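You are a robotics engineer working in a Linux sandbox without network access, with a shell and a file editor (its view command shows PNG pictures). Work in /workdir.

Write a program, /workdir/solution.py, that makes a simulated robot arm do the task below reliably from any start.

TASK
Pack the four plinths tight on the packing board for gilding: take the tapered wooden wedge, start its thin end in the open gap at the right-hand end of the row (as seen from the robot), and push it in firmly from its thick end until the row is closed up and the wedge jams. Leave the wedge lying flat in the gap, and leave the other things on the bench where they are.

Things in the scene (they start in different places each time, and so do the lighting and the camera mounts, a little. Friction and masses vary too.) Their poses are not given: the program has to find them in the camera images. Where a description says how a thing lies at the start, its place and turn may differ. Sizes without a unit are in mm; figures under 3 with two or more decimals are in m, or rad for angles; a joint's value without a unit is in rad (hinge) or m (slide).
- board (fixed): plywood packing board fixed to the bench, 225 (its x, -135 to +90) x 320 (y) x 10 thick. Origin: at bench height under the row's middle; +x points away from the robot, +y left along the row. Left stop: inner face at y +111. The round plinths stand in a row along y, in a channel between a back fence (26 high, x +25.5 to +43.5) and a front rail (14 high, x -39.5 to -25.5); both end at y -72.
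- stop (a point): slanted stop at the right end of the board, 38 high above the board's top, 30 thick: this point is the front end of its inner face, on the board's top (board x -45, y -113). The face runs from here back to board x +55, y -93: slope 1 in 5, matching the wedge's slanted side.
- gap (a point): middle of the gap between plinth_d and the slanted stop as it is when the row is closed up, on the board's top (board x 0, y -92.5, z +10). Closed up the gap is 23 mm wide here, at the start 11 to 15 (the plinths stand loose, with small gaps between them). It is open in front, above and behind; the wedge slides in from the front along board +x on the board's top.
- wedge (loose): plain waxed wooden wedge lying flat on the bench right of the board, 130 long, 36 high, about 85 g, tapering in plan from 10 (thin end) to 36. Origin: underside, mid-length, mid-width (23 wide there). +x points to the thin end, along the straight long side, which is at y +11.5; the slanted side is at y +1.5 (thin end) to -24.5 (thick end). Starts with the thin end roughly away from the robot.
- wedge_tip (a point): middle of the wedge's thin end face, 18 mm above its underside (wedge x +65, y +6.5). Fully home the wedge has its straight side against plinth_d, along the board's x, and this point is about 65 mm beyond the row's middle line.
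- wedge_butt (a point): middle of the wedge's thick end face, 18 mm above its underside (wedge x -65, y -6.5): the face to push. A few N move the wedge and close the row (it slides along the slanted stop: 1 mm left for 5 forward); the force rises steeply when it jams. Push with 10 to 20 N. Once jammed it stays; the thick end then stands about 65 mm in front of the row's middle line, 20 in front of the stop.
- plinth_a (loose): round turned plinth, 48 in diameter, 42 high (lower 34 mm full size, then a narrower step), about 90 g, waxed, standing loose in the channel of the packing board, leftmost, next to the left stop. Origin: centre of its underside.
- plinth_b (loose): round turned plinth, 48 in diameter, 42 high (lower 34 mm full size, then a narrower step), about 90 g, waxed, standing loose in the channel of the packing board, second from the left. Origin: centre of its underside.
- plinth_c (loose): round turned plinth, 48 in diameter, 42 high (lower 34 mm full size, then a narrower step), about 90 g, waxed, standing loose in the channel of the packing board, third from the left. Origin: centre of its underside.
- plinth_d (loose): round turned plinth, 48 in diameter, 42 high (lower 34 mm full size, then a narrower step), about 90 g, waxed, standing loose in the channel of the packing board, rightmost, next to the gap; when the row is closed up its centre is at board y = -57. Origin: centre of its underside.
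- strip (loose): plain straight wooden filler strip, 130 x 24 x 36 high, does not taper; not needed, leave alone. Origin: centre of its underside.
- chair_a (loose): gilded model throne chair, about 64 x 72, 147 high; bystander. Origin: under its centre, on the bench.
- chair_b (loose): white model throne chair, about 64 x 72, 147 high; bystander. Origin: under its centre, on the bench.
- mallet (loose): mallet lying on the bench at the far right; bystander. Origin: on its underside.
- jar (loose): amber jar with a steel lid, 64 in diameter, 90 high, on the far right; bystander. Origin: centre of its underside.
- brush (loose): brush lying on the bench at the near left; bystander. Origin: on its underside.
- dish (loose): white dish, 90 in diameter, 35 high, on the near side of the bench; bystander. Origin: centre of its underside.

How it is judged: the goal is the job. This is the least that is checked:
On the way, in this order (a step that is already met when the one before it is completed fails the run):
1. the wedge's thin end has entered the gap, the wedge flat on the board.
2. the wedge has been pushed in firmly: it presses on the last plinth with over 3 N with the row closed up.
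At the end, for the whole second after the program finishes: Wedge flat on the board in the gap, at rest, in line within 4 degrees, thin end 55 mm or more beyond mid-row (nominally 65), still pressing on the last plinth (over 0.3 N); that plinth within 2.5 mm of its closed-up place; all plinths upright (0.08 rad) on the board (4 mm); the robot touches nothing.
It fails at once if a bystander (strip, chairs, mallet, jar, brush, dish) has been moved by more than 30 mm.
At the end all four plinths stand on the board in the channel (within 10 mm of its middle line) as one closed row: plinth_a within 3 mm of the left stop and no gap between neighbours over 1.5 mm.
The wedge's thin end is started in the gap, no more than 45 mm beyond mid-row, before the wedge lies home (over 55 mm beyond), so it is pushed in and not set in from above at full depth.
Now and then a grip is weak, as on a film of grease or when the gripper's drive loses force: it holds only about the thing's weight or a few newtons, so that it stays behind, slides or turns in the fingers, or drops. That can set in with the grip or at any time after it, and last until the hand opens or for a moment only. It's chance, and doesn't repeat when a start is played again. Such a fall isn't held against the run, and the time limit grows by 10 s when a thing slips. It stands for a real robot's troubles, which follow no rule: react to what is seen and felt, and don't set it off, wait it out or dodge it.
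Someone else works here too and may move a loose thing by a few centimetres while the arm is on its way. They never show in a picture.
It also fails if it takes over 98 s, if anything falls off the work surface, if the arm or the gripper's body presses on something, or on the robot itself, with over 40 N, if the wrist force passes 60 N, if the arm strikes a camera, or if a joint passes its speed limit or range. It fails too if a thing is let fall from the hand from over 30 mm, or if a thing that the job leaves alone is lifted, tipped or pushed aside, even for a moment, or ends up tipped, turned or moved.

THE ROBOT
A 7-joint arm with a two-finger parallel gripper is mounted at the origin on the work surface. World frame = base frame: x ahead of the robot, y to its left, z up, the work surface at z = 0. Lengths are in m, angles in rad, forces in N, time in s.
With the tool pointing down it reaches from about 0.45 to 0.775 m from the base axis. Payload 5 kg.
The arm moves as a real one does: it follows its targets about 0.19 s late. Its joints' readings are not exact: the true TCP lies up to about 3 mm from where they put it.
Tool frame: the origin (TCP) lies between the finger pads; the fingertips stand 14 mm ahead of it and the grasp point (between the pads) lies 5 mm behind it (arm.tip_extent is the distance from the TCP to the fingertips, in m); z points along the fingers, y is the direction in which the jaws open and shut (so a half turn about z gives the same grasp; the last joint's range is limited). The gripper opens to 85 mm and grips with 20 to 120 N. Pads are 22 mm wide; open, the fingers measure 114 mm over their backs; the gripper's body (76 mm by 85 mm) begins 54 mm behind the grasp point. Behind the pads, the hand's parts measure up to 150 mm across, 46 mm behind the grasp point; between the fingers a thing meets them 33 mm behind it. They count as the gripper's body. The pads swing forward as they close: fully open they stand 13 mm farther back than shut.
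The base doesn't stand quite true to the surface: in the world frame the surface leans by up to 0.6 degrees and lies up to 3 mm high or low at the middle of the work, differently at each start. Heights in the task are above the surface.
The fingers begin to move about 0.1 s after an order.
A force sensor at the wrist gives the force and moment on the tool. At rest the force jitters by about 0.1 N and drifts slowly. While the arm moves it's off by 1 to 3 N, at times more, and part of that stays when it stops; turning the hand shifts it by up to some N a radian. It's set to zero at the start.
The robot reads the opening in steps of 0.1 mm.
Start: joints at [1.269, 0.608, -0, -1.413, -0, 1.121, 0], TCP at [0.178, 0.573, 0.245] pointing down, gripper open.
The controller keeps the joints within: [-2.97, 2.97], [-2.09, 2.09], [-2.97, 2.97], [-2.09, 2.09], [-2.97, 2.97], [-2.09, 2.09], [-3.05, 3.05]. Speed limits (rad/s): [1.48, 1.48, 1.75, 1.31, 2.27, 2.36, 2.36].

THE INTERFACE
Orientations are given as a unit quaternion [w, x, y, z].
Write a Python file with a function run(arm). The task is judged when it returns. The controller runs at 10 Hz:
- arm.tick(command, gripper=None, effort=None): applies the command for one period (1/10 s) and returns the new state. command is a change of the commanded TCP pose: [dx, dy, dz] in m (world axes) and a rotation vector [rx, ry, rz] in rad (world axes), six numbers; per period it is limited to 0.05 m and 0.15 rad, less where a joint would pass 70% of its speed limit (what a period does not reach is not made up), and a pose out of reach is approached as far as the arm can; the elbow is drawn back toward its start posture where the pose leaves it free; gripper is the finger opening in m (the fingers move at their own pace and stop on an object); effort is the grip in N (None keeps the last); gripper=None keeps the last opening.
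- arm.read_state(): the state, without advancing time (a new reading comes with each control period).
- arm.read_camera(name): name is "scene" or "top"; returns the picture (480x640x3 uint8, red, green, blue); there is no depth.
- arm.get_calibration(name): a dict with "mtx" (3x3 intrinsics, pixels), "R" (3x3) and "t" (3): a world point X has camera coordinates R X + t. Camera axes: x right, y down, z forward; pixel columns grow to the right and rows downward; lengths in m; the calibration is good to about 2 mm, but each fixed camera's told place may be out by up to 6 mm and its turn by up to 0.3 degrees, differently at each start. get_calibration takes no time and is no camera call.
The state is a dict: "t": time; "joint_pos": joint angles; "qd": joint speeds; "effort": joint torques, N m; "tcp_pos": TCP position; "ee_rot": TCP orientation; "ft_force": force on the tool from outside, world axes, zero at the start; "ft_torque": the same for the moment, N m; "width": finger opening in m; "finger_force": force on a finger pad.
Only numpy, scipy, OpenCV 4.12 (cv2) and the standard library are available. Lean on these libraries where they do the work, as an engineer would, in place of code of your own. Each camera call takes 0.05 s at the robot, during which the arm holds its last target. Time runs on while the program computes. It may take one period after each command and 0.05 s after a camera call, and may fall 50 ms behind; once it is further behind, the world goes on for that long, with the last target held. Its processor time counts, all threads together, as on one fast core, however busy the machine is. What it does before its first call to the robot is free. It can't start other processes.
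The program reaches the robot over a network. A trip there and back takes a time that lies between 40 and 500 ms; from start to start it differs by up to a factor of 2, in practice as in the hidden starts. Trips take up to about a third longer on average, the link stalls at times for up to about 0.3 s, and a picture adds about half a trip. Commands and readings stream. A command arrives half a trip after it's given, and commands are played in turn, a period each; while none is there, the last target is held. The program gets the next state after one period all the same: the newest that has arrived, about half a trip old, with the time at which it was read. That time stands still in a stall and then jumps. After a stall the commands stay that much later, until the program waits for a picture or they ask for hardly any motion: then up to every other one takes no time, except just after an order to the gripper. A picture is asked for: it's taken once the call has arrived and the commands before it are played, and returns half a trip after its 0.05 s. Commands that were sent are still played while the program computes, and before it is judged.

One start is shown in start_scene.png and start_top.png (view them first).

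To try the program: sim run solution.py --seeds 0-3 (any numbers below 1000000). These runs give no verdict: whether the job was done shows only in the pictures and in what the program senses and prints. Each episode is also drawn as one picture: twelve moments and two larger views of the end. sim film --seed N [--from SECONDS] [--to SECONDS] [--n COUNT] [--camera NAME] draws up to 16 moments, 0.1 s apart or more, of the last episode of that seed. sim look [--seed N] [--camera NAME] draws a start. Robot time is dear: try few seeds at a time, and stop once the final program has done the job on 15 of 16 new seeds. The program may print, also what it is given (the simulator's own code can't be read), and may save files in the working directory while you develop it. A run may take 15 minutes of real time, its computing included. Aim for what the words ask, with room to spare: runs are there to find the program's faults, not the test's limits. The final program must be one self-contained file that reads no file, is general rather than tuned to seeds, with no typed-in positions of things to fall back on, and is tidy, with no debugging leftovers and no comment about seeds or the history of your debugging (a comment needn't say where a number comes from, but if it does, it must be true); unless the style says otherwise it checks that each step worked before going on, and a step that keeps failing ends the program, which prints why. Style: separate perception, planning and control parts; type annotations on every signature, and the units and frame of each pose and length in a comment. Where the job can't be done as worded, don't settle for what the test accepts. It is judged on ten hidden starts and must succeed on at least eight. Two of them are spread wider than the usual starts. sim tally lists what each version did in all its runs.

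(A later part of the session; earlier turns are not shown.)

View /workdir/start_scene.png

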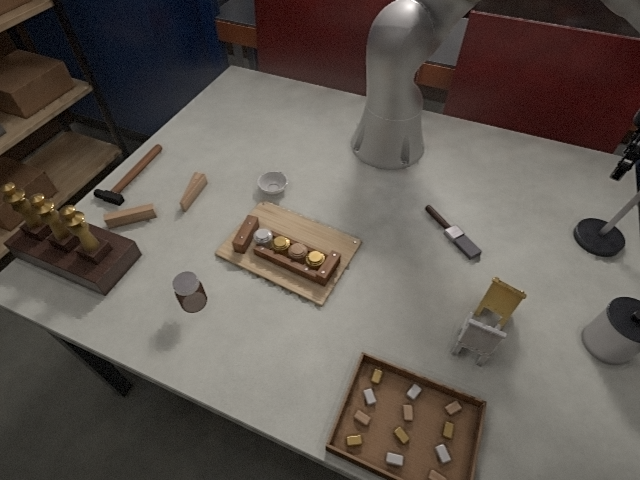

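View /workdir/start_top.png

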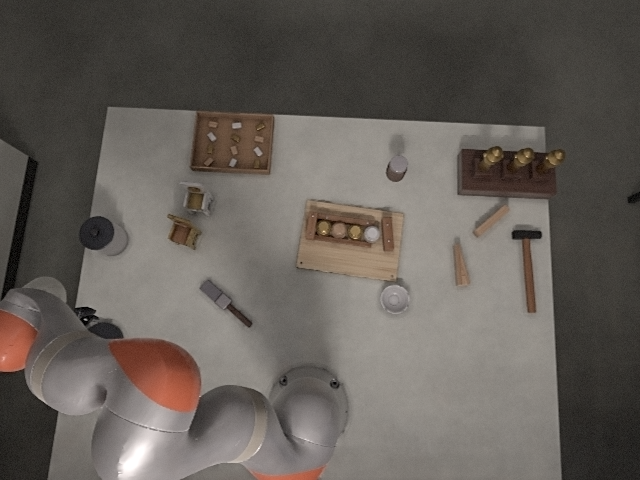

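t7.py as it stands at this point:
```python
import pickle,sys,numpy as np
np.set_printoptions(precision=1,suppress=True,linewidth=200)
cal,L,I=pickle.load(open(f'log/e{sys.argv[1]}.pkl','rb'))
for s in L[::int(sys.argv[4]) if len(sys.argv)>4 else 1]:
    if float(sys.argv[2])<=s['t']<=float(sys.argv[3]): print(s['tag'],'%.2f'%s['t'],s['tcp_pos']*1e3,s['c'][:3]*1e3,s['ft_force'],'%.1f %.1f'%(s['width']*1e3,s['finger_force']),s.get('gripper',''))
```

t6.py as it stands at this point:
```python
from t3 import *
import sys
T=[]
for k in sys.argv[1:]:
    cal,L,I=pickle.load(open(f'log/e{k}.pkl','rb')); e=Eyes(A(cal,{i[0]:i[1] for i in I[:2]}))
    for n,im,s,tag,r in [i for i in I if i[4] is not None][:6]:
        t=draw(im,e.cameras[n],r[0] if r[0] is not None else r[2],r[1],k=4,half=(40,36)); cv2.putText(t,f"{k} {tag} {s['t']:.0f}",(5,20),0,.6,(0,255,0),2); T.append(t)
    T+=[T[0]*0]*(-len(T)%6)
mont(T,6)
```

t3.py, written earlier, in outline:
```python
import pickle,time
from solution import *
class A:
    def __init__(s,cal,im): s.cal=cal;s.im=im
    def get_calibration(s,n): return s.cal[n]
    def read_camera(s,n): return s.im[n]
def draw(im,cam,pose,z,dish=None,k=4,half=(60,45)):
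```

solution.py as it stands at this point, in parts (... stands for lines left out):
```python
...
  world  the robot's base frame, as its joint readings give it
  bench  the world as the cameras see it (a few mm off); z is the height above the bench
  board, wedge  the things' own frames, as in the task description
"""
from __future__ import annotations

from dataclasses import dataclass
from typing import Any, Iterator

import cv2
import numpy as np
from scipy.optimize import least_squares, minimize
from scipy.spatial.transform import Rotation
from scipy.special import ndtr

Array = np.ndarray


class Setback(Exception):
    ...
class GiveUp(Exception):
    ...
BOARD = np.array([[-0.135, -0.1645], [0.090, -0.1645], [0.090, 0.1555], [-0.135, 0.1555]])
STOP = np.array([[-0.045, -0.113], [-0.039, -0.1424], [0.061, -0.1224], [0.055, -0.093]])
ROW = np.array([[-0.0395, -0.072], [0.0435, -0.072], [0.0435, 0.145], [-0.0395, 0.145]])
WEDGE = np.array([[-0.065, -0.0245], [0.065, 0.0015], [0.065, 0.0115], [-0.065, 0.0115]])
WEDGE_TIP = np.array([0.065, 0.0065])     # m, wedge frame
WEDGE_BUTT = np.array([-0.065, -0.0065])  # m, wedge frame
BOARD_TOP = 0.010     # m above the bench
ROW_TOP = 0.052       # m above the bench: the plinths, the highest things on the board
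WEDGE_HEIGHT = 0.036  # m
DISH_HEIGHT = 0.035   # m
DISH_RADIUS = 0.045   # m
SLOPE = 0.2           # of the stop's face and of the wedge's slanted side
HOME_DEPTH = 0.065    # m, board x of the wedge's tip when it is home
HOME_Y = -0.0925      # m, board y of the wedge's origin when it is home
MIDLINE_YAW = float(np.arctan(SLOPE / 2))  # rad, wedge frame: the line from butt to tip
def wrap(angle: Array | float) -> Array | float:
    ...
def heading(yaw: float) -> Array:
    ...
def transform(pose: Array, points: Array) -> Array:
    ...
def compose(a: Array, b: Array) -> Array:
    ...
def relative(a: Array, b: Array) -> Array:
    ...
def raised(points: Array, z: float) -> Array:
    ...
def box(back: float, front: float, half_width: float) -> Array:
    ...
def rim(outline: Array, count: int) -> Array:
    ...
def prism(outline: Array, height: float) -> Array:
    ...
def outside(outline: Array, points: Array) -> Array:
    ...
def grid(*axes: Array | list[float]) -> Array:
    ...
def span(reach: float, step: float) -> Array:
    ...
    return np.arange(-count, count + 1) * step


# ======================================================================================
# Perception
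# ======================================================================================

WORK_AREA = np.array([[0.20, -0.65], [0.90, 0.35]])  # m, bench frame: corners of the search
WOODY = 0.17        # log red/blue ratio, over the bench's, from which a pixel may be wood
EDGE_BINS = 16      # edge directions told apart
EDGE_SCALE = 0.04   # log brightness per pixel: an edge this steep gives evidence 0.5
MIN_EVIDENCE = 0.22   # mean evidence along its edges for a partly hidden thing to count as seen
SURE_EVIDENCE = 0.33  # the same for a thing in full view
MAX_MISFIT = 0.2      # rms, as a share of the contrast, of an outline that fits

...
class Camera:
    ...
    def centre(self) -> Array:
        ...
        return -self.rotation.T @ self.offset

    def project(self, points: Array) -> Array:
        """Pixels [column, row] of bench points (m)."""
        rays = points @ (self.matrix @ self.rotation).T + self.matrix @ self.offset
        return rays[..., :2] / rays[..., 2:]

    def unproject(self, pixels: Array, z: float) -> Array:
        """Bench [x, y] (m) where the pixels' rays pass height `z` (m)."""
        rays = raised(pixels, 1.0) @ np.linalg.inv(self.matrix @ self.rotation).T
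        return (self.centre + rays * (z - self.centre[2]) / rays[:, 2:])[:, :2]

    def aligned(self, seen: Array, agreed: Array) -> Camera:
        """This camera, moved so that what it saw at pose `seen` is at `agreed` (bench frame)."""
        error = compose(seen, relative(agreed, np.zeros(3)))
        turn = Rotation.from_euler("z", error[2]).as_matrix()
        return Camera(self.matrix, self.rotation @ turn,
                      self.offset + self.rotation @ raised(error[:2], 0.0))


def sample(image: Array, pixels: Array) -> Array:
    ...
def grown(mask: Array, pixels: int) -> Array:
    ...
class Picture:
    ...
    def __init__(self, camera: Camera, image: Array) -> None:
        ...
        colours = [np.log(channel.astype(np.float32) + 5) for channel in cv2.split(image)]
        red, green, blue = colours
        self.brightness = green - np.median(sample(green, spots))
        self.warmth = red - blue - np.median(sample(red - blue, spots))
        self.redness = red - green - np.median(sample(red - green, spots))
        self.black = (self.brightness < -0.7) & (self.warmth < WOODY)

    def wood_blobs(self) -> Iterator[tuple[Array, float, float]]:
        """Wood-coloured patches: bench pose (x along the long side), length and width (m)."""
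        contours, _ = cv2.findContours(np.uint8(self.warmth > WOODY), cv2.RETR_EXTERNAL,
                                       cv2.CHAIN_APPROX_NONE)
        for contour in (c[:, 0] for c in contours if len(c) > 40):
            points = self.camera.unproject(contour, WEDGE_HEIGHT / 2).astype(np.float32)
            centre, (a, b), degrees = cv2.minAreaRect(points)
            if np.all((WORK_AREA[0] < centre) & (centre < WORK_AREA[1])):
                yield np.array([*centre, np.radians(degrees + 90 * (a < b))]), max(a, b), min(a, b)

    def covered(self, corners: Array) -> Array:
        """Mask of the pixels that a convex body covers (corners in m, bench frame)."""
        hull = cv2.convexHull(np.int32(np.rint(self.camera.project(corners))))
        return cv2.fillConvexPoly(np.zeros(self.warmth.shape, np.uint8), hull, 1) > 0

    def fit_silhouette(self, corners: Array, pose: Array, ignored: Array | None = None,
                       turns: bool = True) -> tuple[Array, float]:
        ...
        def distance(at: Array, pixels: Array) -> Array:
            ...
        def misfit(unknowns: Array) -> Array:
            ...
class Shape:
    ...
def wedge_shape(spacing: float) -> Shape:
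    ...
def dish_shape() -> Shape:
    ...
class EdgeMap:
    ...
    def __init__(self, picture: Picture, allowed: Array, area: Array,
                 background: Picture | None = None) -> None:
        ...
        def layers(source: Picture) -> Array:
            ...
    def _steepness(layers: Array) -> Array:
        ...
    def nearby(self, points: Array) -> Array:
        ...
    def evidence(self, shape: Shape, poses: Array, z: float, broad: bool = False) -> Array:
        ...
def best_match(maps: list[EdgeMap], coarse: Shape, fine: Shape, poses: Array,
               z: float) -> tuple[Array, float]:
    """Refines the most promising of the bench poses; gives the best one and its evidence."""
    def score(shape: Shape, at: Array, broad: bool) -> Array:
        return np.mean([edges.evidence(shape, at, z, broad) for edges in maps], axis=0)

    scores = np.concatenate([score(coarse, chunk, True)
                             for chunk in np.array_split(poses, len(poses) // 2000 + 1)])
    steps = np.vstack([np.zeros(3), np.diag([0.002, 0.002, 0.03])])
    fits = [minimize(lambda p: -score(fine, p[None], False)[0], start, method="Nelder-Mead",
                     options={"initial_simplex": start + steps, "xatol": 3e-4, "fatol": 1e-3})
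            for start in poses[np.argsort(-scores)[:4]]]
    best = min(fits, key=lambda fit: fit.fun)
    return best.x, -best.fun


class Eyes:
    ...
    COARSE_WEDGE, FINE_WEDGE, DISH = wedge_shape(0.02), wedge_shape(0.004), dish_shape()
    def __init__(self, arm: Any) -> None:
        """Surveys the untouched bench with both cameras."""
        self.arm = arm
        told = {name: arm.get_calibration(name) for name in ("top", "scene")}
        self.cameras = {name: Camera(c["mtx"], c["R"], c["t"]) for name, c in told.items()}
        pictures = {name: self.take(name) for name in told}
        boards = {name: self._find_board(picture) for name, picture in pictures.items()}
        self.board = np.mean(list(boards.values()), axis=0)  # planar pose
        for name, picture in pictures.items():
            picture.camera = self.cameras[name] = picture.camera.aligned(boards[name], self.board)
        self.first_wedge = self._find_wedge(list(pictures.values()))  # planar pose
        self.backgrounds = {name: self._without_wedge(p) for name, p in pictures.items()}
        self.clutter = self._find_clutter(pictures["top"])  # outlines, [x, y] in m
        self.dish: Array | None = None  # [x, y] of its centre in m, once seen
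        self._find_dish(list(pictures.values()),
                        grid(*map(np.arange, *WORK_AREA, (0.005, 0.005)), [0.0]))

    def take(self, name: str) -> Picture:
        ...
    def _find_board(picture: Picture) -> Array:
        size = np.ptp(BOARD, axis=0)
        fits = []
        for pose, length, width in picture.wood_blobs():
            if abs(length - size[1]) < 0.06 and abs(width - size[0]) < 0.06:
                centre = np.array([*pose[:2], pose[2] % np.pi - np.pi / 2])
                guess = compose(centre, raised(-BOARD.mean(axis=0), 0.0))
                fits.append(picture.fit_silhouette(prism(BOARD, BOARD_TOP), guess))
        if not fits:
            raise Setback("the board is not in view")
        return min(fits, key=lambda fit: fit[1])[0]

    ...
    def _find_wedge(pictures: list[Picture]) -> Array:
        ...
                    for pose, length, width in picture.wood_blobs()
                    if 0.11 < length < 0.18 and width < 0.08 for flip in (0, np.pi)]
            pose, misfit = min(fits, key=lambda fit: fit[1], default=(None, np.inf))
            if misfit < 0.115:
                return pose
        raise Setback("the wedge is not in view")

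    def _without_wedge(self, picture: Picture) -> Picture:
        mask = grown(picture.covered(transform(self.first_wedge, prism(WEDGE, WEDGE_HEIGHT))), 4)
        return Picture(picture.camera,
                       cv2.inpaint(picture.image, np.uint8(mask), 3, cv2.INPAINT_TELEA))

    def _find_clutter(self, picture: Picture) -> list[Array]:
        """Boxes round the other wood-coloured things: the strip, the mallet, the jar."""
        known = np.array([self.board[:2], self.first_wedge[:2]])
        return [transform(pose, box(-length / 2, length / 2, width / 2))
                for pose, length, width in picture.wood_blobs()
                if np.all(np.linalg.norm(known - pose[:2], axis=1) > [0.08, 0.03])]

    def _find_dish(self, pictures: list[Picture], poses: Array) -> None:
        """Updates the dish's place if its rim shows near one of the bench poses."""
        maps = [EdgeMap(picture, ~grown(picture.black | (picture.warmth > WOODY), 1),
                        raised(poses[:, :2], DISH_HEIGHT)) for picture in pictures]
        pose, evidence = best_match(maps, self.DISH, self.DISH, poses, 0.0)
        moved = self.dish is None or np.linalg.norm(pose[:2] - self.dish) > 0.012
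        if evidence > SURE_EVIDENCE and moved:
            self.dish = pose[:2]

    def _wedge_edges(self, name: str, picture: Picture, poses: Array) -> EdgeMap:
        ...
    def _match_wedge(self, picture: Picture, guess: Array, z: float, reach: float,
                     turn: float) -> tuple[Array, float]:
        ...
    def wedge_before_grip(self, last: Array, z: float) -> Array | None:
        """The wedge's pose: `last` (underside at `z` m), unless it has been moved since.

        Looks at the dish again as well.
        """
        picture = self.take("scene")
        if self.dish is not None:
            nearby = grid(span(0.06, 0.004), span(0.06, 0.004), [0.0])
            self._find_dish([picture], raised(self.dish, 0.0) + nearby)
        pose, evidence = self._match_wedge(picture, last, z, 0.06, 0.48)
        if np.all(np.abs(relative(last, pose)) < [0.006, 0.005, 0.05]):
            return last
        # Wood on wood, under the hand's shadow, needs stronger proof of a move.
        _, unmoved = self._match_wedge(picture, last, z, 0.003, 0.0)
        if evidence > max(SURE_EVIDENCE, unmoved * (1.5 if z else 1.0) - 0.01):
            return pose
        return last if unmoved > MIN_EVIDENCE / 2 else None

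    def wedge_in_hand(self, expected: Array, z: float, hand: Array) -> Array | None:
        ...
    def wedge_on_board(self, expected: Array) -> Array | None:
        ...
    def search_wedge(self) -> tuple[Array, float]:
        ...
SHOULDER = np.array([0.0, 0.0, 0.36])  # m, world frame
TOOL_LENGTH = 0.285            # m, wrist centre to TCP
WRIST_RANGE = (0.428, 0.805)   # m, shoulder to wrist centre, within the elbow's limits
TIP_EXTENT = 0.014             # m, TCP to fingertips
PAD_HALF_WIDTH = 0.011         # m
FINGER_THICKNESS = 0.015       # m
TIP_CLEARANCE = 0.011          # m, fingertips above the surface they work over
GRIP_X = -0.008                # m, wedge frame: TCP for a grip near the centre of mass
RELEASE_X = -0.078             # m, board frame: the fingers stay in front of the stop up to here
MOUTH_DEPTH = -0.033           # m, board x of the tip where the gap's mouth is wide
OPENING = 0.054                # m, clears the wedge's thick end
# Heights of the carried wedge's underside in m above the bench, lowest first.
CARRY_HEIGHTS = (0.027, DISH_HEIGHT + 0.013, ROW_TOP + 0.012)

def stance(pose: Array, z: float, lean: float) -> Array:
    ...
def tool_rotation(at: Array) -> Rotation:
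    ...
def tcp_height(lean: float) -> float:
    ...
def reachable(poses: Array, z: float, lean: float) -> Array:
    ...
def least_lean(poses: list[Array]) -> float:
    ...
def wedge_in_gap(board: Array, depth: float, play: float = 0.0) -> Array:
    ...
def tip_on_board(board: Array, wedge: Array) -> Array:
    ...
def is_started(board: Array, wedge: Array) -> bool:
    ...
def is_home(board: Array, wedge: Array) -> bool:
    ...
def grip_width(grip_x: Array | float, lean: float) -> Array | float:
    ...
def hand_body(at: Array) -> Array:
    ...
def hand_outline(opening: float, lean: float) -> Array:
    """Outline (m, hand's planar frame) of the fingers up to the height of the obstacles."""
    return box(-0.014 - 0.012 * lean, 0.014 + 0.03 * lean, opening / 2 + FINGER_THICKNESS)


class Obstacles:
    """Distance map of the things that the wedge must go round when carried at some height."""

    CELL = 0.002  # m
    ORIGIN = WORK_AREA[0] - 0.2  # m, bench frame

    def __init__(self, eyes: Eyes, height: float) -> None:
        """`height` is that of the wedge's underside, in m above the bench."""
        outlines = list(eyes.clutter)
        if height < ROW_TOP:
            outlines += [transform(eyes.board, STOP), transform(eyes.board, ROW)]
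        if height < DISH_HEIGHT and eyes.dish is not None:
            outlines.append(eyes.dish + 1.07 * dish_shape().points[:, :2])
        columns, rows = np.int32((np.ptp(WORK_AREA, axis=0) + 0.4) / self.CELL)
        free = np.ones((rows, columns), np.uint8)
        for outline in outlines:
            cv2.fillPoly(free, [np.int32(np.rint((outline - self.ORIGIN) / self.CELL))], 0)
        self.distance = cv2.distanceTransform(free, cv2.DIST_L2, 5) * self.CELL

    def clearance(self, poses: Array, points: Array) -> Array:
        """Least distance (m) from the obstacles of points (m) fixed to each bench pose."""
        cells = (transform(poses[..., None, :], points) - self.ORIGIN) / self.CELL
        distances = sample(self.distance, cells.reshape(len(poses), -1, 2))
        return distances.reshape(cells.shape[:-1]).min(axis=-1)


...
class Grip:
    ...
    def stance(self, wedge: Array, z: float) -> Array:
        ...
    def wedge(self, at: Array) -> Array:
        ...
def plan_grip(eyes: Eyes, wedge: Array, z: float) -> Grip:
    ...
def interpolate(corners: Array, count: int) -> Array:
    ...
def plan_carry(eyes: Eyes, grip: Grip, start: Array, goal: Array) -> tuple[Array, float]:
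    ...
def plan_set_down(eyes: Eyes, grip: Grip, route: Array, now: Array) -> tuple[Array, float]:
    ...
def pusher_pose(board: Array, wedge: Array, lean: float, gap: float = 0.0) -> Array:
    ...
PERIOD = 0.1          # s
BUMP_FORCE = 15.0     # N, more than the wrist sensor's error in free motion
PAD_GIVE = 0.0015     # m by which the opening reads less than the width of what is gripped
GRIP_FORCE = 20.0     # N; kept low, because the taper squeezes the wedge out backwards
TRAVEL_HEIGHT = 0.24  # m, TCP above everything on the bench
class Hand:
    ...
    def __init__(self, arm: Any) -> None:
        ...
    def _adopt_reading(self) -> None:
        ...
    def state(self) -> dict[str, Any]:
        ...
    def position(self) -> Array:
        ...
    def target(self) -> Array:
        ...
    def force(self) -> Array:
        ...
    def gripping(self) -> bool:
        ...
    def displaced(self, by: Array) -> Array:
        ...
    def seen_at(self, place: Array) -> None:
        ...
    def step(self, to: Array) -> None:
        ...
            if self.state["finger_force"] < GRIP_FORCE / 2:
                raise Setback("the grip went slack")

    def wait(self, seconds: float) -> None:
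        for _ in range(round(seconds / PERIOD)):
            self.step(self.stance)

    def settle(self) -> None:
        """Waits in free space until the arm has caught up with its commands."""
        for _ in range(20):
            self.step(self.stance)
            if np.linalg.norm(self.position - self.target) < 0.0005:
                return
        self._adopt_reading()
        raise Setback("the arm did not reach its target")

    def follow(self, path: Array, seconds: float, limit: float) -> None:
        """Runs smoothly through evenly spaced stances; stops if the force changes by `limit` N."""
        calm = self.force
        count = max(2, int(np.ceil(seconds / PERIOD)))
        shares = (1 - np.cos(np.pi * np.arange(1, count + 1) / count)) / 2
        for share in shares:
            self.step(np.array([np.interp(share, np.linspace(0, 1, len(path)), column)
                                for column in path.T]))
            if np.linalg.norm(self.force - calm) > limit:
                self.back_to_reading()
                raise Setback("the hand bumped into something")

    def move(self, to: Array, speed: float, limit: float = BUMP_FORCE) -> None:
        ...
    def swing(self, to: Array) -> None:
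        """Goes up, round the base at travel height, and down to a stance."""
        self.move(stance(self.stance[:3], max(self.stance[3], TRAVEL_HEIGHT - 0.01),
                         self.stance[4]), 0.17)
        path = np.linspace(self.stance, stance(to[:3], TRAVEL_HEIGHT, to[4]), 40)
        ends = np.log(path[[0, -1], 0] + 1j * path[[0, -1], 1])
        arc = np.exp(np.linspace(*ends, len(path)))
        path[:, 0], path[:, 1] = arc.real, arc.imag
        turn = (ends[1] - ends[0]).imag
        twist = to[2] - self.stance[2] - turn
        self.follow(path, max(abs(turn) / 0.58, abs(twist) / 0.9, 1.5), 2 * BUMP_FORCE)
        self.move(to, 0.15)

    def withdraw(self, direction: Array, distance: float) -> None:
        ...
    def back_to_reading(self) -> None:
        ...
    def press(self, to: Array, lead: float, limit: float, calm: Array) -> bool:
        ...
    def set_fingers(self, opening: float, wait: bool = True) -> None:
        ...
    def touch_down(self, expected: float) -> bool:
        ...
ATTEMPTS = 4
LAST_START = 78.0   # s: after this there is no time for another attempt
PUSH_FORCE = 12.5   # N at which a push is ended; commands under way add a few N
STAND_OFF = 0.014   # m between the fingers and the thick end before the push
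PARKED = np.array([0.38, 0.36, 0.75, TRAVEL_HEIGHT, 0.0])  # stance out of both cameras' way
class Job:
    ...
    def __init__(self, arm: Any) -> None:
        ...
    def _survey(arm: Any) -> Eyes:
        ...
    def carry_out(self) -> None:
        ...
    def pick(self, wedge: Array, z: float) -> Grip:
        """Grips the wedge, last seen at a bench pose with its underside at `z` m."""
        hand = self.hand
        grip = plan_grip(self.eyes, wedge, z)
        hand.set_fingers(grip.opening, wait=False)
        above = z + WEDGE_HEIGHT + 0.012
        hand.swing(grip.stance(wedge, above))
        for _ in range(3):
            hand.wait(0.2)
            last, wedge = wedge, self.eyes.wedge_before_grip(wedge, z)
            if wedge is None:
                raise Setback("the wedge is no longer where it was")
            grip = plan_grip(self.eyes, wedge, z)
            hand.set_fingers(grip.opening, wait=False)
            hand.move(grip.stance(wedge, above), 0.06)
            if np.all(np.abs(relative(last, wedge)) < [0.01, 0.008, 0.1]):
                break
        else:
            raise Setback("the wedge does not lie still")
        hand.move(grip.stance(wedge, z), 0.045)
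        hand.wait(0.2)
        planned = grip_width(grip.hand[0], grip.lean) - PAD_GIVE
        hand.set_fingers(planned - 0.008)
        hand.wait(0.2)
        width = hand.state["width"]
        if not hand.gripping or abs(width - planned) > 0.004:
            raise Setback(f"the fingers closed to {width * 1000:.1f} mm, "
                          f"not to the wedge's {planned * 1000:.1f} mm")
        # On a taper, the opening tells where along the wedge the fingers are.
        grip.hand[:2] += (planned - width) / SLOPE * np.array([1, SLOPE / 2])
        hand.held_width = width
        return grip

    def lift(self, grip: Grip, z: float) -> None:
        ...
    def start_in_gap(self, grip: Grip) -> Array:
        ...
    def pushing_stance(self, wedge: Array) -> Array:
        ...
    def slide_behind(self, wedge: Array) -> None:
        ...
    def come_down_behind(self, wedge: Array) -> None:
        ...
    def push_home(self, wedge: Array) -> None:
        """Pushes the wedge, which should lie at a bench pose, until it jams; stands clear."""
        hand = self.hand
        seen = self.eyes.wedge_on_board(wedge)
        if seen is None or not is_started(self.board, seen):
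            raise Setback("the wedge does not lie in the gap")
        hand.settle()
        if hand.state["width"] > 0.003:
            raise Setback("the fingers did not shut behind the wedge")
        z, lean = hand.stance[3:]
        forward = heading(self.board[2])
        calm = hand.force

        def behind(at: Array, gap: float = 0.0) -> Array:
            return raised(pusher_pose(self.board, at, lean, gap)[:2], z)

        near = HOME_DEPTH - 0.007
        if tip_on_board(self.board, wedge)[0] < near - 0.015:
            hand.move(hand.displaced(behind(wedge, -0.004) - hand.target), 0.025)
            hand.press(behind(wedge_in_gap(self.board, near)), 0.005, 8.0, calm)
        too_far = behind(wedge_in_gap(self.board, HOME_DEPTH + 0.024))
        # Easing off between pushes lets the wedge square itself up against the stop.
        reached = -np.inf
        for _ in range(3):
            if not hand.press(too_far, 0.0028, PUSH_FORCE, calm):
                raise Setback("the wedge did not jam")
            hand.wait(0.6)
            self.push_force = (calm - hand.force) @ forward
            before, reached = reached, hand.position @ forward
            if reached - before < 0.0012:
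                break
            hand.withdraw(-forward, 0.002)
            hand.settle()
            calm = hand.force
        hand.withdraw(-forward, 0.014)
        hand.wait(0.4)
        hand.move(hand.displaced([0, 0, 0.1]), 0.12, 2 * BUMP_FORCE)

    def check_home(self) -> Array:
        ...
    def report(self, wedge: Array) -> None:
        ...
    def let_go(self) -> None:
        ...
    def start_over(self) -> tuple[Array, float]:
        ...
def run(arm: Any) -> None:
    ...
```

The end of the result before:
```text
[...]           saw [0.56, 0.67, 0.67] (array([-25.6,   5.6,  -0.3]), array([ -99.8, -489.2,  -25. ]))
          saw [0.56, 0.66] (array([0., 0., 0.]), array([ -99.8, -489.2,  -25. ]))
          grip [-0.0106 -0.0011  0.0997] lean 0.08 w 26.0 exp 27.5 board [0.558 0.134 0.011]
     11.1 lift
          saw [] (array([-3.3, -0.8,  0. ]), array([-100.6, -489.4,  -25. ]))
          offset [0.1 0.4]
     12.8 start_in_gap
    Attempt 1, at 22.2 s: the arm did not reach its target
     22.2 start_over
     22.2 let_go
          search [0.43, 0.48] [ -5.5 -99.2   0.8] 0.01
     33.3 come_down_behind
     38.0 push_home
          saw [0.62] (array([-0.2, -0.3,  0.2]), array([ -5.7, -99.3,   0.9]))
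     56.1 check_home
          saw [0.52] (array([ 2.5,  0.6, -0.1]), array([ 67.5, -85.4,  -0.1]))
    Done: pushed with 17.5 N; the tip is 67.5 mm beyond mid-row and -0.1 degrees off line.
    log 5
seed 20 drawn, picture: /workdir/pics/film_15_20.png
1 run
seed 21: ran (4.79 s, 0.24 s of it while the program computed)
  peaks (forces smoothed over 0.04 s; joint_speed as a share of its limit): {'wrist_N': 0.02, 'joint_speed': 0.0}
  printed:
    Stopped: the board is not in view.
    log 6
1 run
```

```bash
cd /workdir; python3 t7.py 5 19 22.5 2; python3 t7.py 4 32.5 36 3; python3 t6.py 4 5; cp z.png z2.png; python3 - <<'E'
from t3 import *
cal,L,I=pickle.load(open('log/e6.pkl','rb'))
T=[]
for n,im,*_ in I[:2]:
    c=cal[n]; p=Picture(Camera(c['mtx'],c['R'],c['t']),im); print([(b[0].round(2),round(b[1],3),round(b[2],3)) for b in p.wood_blobs()])
    T+=[im[...,::-1],np.dstack([np.uint8((p.warmth>WOODY)*255)]*3)]
mont(T,2)
E
```

View /workdir/z.png

View /workdir/z2.png

```text
start_in_gap 19.12 [451.3  39.   44.7] [ 3.1 -0.2 -0.2] [ 4.7 -1.7 -1.2] 26.0 19.6 
start_in_gap 19.32 [455.5  38.8  44.4] [ 3.1 -0.2 -0.2] [ 5.2 -2.1 -1. ] 26.0 19.6 
start_in_gap 19.51 [460.9  38.4  44.1] [ 2.6 -0.2 -0.2] [ 4.9 -1.6 -1. ] 26.0 19.6 
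start_in_gap 19.71 [467.1  38.   43.7] [ 1.6 -0.1 -0.1] [ 5.1 -1.7 -1.5] 26.0 19.6 
start_in_gap 19.88 [472.1  37.6  43.3] [ 0.3 -0.  -0. ] [ 4.2 -2.3 -0.7] 26.0 19.6 
start_in_gap 20.12 [477.1  37.3  43. ] [ 0.  0. -1.] [ 4.8 -2.2 -1.4] 26.0 19.6 
start_in_gap 20.30 [479.   37.2  42.8] [0. 0. 0.] [ 4.7 -1.9 -0.9] 26.0 19.6 
start_in_gap 20.52 [479.5  37.1  41.7] [0. 0. 0.] [ 5.  -2.3 -1. ] 26.0 19.6 
start_in_gap 20.72 [479.5  37.2  41. ] [0. 0. 0.] [ 4.8 -2.2 -1.1] 26.0 19.6 
start_in_gap 20.90 [479.5  37.1  40.9] [0. 0. 0.] [ 4.8 -2.2 -1. ] 26.0 19.6 
start_in_gap 21.11 [479.5  37.1  40.9] [0. 0. 0.] [ 4.9 -2.2 -1.1] 26.0 19.6 
start_in_gap 21.32 [479.5  37.1  40.9] [0. 0. 0.] [ 4.8 -2.1 -1. ] 26.0 19.7 
start_in_gap 21.51 [479.5  37.1  40.9] [0. 0. 0.] [ 4.8 -2.1 -0.8] 26.0 19.6 
start_in_gap 21.72 [479.5  37.2  40.9] [0. 0. 0.] [ 4.8 -2.2 -1.2] 26.0 19.7 
start_in_gap 21.91 [479.5  37.1  40.8] [0. 0. 0.] [ 4.7 -2.3 -1. ] 26.0 19.7 
start_in_gap 22.12 [479.5  37.1  40.9] [0. 0. 0.] [ 4.8 -2.2 -1.1] 26.0 19.6 
let_go 22.30 [479.5  37.1  40.8] [0. 0. 0.] [ 4.8 -2.3 -1.2] 26.0 19.6 
let_go 22.48 [479.5  37.1  40.8] [0. 0. 0.] [ 4.8 -2.2 -1.1] 26.0 19.6 
start_in_gap 32.58 [364.5 -84.   61. ] [ 1.2 -0.6 -0.1] [ 0.4  1.9 -0.7] 24.2 19.6 
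start_in_gap 32.95 [364.5 -83.9  48.2] [ 2.6 -1.3 -0.3] [ 0.2  1.6 -0.8] 24.2 19.6 
start_in_gap 33.27 [366.7 -85.   46.9] [ 1.9 -0.9 -0.2] [ 0.1  1.6 -0.4] 24.2 19.6 
start_in_gap 33.57 [373.3 -88.2  46.1] [ 0.   0.  -0.5] [ 0.2  1.5 -1.1] 24.2 19.6 
start_in_gap 33.88 [379.9 -91.4  45.3] [0. 0. 0.] [ 0.7  0.9 -0.8] 24.2 19.6 
start_in_gap 34.17 [381.5 -92.2  44.3] [0. 0. 0.] [ 0.4  1.4 -0.5] 24.2 19.6 
start_in_gap 34.45 [381.6 -92.3  43.2] [0. 0. 0.] [ 0.2  1.2 -0.5] 24.2 19.6 
start_in_gap 34.75 [381.6 -92.3  43.1] [0. 0. 0.] [ 0.3  1.2 -0.4] 24.2 19.6 
start_in_gap 35.08 [381.6 -92.3  43.1] [0. 0. 0.] [ 0.2  1.2 -0.6] 24.2 19.6 
start_in_gap 35.36 [381.6 -92.3  43.1] [0. 0. 0.] [ 0.3  1.2 -0.5] 24.2 19.6 
start_in_gap 35.66 [381.6 -92.3  43.1] [0. 0. 0.] [ 0.3  1.3 -0.7] 24.2 19.6 
let_go 35.96 [381.6 -92.3  43.1] [0. 0. 0.] [ 0.3  1.5 -0.7] 24.2 19.6 
[(array([0.2, 0.2, 0.7]), 0.075, 0.015), (array([ 0.5, -0.3,  3. ]), 0.129, 0.036), (array([ 0.4, -0.6,  0.4]), 0.243, 0.036), (array([ 0.7, -0.4,  2.5]), 0.138, 0.026), (array([0.7, 0.2, 0.8]), 0.68, 0.324), (array([ 0.8, -0.6,  1.6]), 0.362, 0.176)]
[(array([ 0.7, -0.3,  0.9]), 0.069, 0.063), (array([0.7, 0.2, 0.8]), 0.663, 0.337), (array([0.2, 0.2, 0.7]), 0.094, 0.02), (array([ 0.5, -0.3,  0.1]), 0.156, 0.052), (array([ 0.4, -0.6,  0.4]), 0.244, 0.041)]
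```

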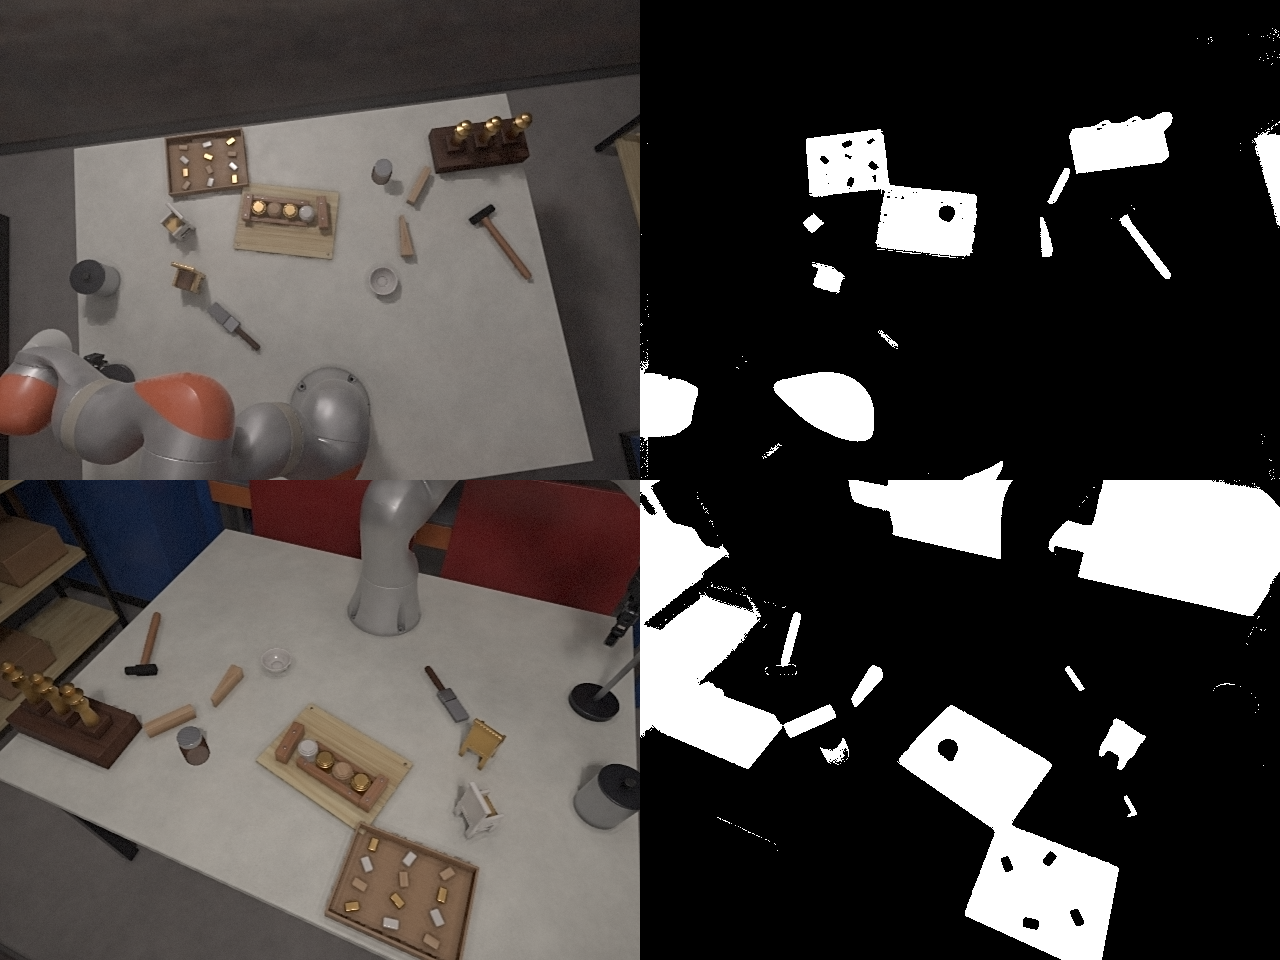

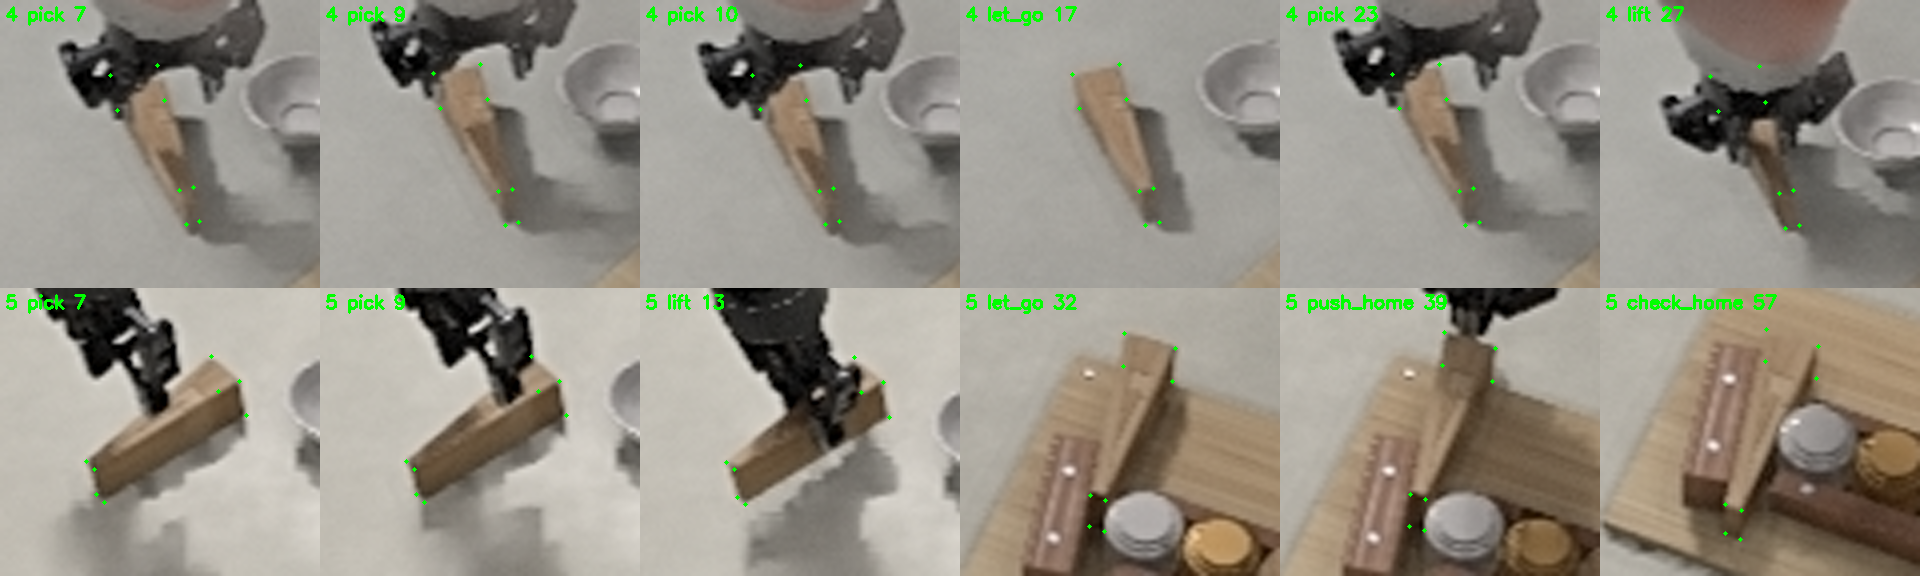

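```bash
cd /workdir; python3 - <<'E'
import pickle,numpy as np
np.set_printoptions(precision=2,suppress=True,linewidth=200)
for k,tu in ((2,5.9),(3,0),(4,0),(5,4.5)):
    cal,L,I=pickle.load(open(f'log/e{k}.pkl','rb'))
    c=L[0]['tcp_pos']+np.cumsum([s['c'][:3] for s in L],0); last=-9
    print(k,[(s['t'],s['tcp_pos']) for s in L if abs(s['t']-tu)<.06])
    for i,s in enumerate(L):
        if i>8 and all(abs(q['c']).max()<1e-9 for q in L[i-7:i+1]) and s['t']>last+2: last=s['t']; print('  ',s['tag'],round(s['t'],1),(s['tcp_pos']-c[i])*1e3)
    print('  maxstep',np.abs([s['c'] for s in L]).max(0), 'qd',np.abs([s['qd'] for s in L]).max(0)/[1.48,1.48,1.75,1.31,2.27,2.36,2.36],'q4',min(s['joint_pos'][3] for s in L))
E
```

```text
2 [(5.8833, array([ 0.41, -0.28,  0.2 ]))]
   pick 11.4 [0.01 0.01 0.11]
  maxstep [0.03 0.05 0.02 0.   0.01 0.05] qd [0.47 0.21 0.14 0.25 0.05 0.17 0.23] q4 -1.839244596084377
3 []
   pick 10.4 [-0.03  0.    0.05]
   check_grip 24.5 [-0.01 -0.01 -0.04]
  maxstep [0.03 0.05 0.02 0.01 0.01 0.09] qd [0.48 0.22 0.2  0.25 0.08 0.18 0.21] q4 -2.0460644819333877
4 []
   let_go 11.9 [-2.24  7.08  0.02]
   pick 25.4 [-2.21  7.05  0.06]
   start_in_gap 34.5 [-2.24  7.04  0.05]
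   let_go 40.9 [-2.23  7.04  0.01]
  maxstep [0.03 0.05 0.02 0.02 0.04 0.08] qd [0.46 0.26 0.21 0.19 0.12 0.18 0.34] q4 -2.0299523401181285
5 [(4.4417, array([ 0.51, -0.2 ,  0.24])), (4.5417, array([ 0.49, -0.23,  0.24]))]
   pick 10.9 [-2.04  6.99  0.12]
   start_in_gap 21.0 [-2.06  6.96  0.02]
   let_go 27.5 [-2.02  7.    0.03]
  maxstep [0.03 0.05 0.02 0.01 0.01 0.08] qd [0.5  0.25 0.17 0.2  0.08 0.19 0.31] q4 -2.030934224638723
```

```bash
cd /workdir; python3 - <<'E'
exec(open('ed.py').read())
between("    def wood_blobs(","    def covered",'''    def wood_plan(self, z: float, cell: float) -> Array:
        """Which cells of the work area (bench x along the columns) show wood at height `z` m."""
        x, y = np.meshgrid(*map(np.arange, *WORK_AREA, (cell, cell)))
        pixels = self.camera.project(raised(np.dstack([x, y]), z))
        return sample(np.float32(self.warmth > WOODY), pixels)

    def wood_patches(self, outline: Array, z: float, cell: float, yaws: Array,
                     count: int) -> list[Array]:
        """Bench poses where an outline (m) at height `z` m is best filled with and free of wood."""
        plan = self.wood_plan(z, cell)
        offsets = span(np.linalg.norm(outline, axis=1).max() + 4 * cell, cell)
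        spots = np.dstack(np.meshgrid(offsets, offsets))
        scores = []
        for yaw in yaws:
            away = outside(transform(np.array([0, 0, yaw]), outline), spots)
            inner, ring = away < 0, (cell < away) & (away < 4 * cell)
            scores.append(cv2.filter2D(plan, -1, inner / inner.sum() - ring / ring.sum()))
        best, turn = np.max(scores, axis=0), np.argmax(scores, axis=0)
        peaks = np.argwhere((best == cv2.dilate(best, np.ones((21, 21)))) & (best > 0.4))
        peaks = sorted(peaks, key=lambda peak: -best[tuple(peak)])[:count]
        return [np.array([*(WORK_AREA[0] + p[::-1] * cell), yaws[turn[tuple(p)]]]) for p in peaks]

''')
between("        size = np.ptp(BOARD","    def _without_wedge",'''        guesses = picture.wood_patches(BOARD, BOARD_TOP, 0.005, span(1.2, 0.05), 1)
        for guess in guesses:
            pose, misfit = picture.fit_silhouette(prism(BOARD, BOARD_TOP), guess)
            if misfit < MAX_MISFIT:
                return pose
        raise Setback("the board is not in view")

    @staticmethod
    def _find_wedge(pictures: list[Picture]) -> Array:
        """The wedge-sized patch whose taper fits; the straight strip fits much worse."""
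        fits = []
        for picture in pictures:
            guesses = picture.wood_patches(WEDGE, WEDGE_HEIGHT / 2, 0.003, span(3.1, 0.1), 4)
            fits += [picture.fit_silhouette(prism(WEDGE, WEDGE_HEIGHT), guess) for guess in guesses]
            pose, misfit = min(fits, key=lambda fit: fit[1], default=(None, np.inf))
            if misfit < MAX_MISFIT / 2:
                break
        if misfit > 0.6 * MAX_MISFIT:
            raise Setback("the wedge is not in view")
        return pose

''')
between("    def _find_clutter","    def _find_dish",'''    def _find_clutter(self, picture: Picture) -> Array:
        """Map cells, as in `wood_plan`, of the other wooden things: the strip, the mallet."""
        plan = picture.wood_plan(WEDGE_HEIGHT / 2, MAP_CELL) > 0.5
        places = np.dstack(np.meshgrid(*map(np.arange, *WORK_AREA, (MAP_CELL, MAP_CELL))))
        return plan & (outside(transform(self.board, BOARD), places) > 0.015)

''')
rep('''self._find_clutter(pictures["top"])  # outlines, [x, y] in m''','''self._find_clutter(self.backgrounds["top"])''')
rep('''WORK_AREA = np.array([[0.20, -0.65], [0.90, 0.35]])  # m, bench frame: corners of the search
''','''WORK_AREA = np.array([[0.15, -0.70], [0.92, 0.42]])  # m, bench frame: corners of the search
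MAP_CELL = 0.002    # m, of the obstacle map over the work area
''')
between("    CELL = 0.002","    def __init__(self, eyes","")
rep("        outlines = list(eyes.clutter)\n","        outlines = []\n")
between("        columns, rows = np.int32","    def clearance",'''        free = np.uint8(~eyes.clutter)
        for outline in outlines:
            cv2.fillPoly(free, [np.int32(np.rint((outline - WORK_AREA[0]) / MAP_CELL))], 0)
        self.distance = cv2.distanceTransform(free, cv2.DIST_L2, 5) * MAP_CELL

''')
rep("- self.ORIGIN) / self.CELL\n        distances","- WORK_AREA[0]) / MAP_CELL\n        distances")
rep("from typing import Any, Iterator","from typing import Any")
between("    def unproject(","    def aligned","")
rep('''    fits = [minimize(lambda p: -score(fine, p[None], False)[0], start, method="Nelder-Mead",
''','''    bounds = Bounds(poses.min(axis=0) - steps.sum(axis=0), poses.max(axis=0) + steps.sum(axis=0))
    fits = [minimize(lambda p: -score(fine, p[None], False)[0], start,
                     method="Nelder-Mead", bounds=bounds,
''')
rep("import least_squares, minimize","import Bounds, least_squares, minimize")
rep("unmoved * (1.5 if z else 1.0) - 0.01","unmoved * (1.5 if z else 1.12)")
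rep("above = z + WEDGE_HEIGHT + 0.012","above = z + WEDGE_HEIGHT + 0.025")
rep('''            hand.wait(0.2)
            last, wedge''','''            hand.settle()
            last, wedge''')
rep("< [0.01, 0.008, 0.1]","< [0.015, 0.008, 0.1]")
rep("hand.move(grip.stance(wedge, z), 0.045)","hand.move(grip.stance(wedge, z), 0.055)")
rep("GRIP_X = -0.008 ","GRIP_X = -0.011 ")
between("    def settle(","    def follow",'''    def settle(self) -> None:
        """Waits in free space until the arm has caught up; makes up for motion it cut short."""
        goal = self.stance
        for _ in range(2):
            self.move(goal, 0.05)
            for _ in range(16):
                self.step(self.stance)
                if np.linalg.norm(self.position - self.target) < 0.0005:
                    return
            self._adopt_reading()
        raise Setback("the arm did not reach its target")

''')
rep('''        turn = (ends[1] - ends[0]).imag
        twist = to[2] - self.stance[2] - turn
        self.follow(path, max(abs(turn) / 0.58, abs(twist) / 0.9, 1.5), 2 * BUMP_FORCE)
''','''        turn = (ends[1] - ends[0]).imag
        twist = to[2] - self.stance[2] - turn
        length = np.abs(np.diff(arc)).max() * len(arc)
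        seconds = max(length / 0.3, abs(turn) / 0.55, abs(twist) / 0.9, 1.5)
        self.follow(path, seconds, 2 * BUMP_FORCE)
''')
save()
E
cat > t10.py <<'E'
from t3 import *
import solution,glob
fs=Picture.fit_silhouette; out=[]
def f2(*a,**k):
    r=fs(*a,**k); out.append(round(r[1],3)); return r
Picture.fit_silhouette=f2
bm=solution.best_match
def b2(*a):
    r=bm(*a); out.append('e%.2f'%r[1]); return r
solution.best_match=b2
for f in sorted(glob.glob('data/*'))+sorted(glob.glob('log/*')):
    d=pickle.load(open(f,'rb')); out.clear(); I=[]
    if 'data' in f: a=A({n:d[n+'_cal'] for n in('top','scene')},{n:d[n][0] for n in('top','scene')})
    elif 'e0' in f: continue
    else: a=A(d[0],{i[0]:i[1] for i in d[2][:2]}); I=d[2]
    t=time.process_time(); e=Eyes(a); g=plan_grip(e,e.first_wedge,0); r,h=plan_carry(e,g,e.first_wedge,wedge_in_gap(e.board,MOUTH_DEPTH,.012))
    print(f,e.board*S,e.first_wedge*S,out,'%.1fs'%(time.process_time()-t),g.hand[0],g.opening,h)
    for i in [i for i in I if i[3]=='pick'][:3]:
        a.im['scene']=i[1]; out.clear(); w=e.wedge_before_grip(e.first_wedge,0); print('    ',None if w is None else relative(e.first_wedge,w)*S,out)
E
python3 t10.py
```

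```text
data/s0.pkl [551.   -7.9  15.5] [ 611.5 -291.4   53.6] [0.057, 0.066, 0.128, 0.291, 0.281, 0.059, 'e0.49'] 1.8s -0.011 0.054 0.027
data/s1.pkl [552.9 -47.2 -16.7] [ 455.5 -304.7    9.6] [0.067, 0.085, 0.13, 0.072, 0.288, 0.305, 'e0.48'] 1.8s -0.011 0.054 0.048
data/s2.pkl [682.8 -61.6   3. ] [ 481.1 -389.2  -20. ] [0.056, 0.053, 0.082, 0.285, 0.322, 0.128, 'e0.45'] 1.7s -0.011 0.054 0.027
data/s3.pkl [553.4  10.7  -4.1] [ 458.  -329.6   -4.4] [0.052, 0.084, 0.055, 0.133, 0.308, 0.267, 'e0.54'] 1.8s -0.011 0.054 0.048
data/s4.pkl [525.5  82.5  -9.3] [ 441.6 -287.1   -8.1] [0.06, 0.042, 0.062, 0.309, 0.132, 0.321, 'e0.45'] 1.8s -0.011 0.054 0.048
data/s5.pkl [662.5 -21.8   9.6] [ 416.1 -278.7   25.1] [0.069, 0.082, 0.141, 0.083, 0.293, 0.292, 'e0.59'] 1.7s -0.011 0.046 0.027
data/s6.pkl [580.3 107.9 -12.2] [ 442.8 -268.5   57.3] [0.073, 0.076, 0.06, 0.26, 0.285, 0.135, 'e0.43'] 1.8s -0.011 0.054 0.027
data/s7.pkl [474.6  -6.7 -11.2] [ 436.8 -318.1   45.3] [0.059, 0.065, 0.063, 0.315, 0.145, 0.28, 'e0.55'] 1.7s -0.011 0.054 0.048
data/s8.pkl [581.1  23.5  12.6] [ 564.2 -386.5   24.7] [0.051, 0.061, 0.069, 0.332, 0.286, 0.359, 'e0.49'] 1.7s -0.011 0.054 0.027
log/e1.pkl [474.6  -6.7 -11.2] [ 436.9 -317.9   45.3] [0.059, 0.066, 0.065, 0.33, 0.143, 0.284, 'e0.56'] 1.8s -0.011 0.054 0.048
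     [0. 0. 0.] ['e0.55', 'e0.41']
     None ['e0.55', 'e0.00', 'e0.00']
     None ['e0.56', 'e0.00', 'e0.00']
log/e2.pkl [662.5 -21.8   9.6] [ 416.  -278.8   25.1] [0.069, 0.082, 0.143, 0.084, 0.287, 0.298, 'e0.59'] 1.8s -0.011 0.046 0.027
     [-22.1  -3.1   2.1] ['e0.58', 'e0.55', 'e0.38']
     [-22.3  -1.9   0.9] ['e0.59', 'e0.56', 'e0.37']
log/e3.pkl [552.9 -47.2 -16.7] [ 455.3 -304.7    9.4] [0.067, 0.084, 0.131, 0.072, 0.297, 0.288, 'e0.48'] 1.8s -0.011 0.054 0.048
     [0. 0. 0.] ['e0.61', 'e0.48']
log/e4.pkl [474.6  -6.7 -11.2] [ 436.9 -317.9   45.3] [0.059, 0.066, 0.065, 0.33, 0.143, 0.284, 'e0.56'] 1.8s -0.011 0.054 0.048
     [0. 0. 0.] ['e0.56', 'e0.33', 'e0.32']
     [0. 0. 0.] ['e0.58', 'e0.40']
     [0. 0. 0.] ['e0.55', 'e0.34', 'e0.33']
Traceback (most recent call last):
  File "/workdir/t10.py", line 16, in <module>
    t=time.process_time(); e=Eyes(a); g=plan_grip(e,e.first_wedge,0); r,h=plan_carry(e,g,e.first_wedge,wedge_in_gap(e.board,MOUTH_DEPTH,.012))
                             ~~~~^^^
  File "/workdir/solution.py", line 370, in __init__
    self.first_wedge = self._find_wedge(list(pictures.values()))  # planar pose
                       ~~~~~~~~~~~~~~~~^^^^^^^^^^^^^^^^^^^^^^^^^
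  File "/workdir/solution.py", line 400, in _find_wedge
    raise Setback("the wedge is not in view")
solution.Setback: the wedge is not in view
```

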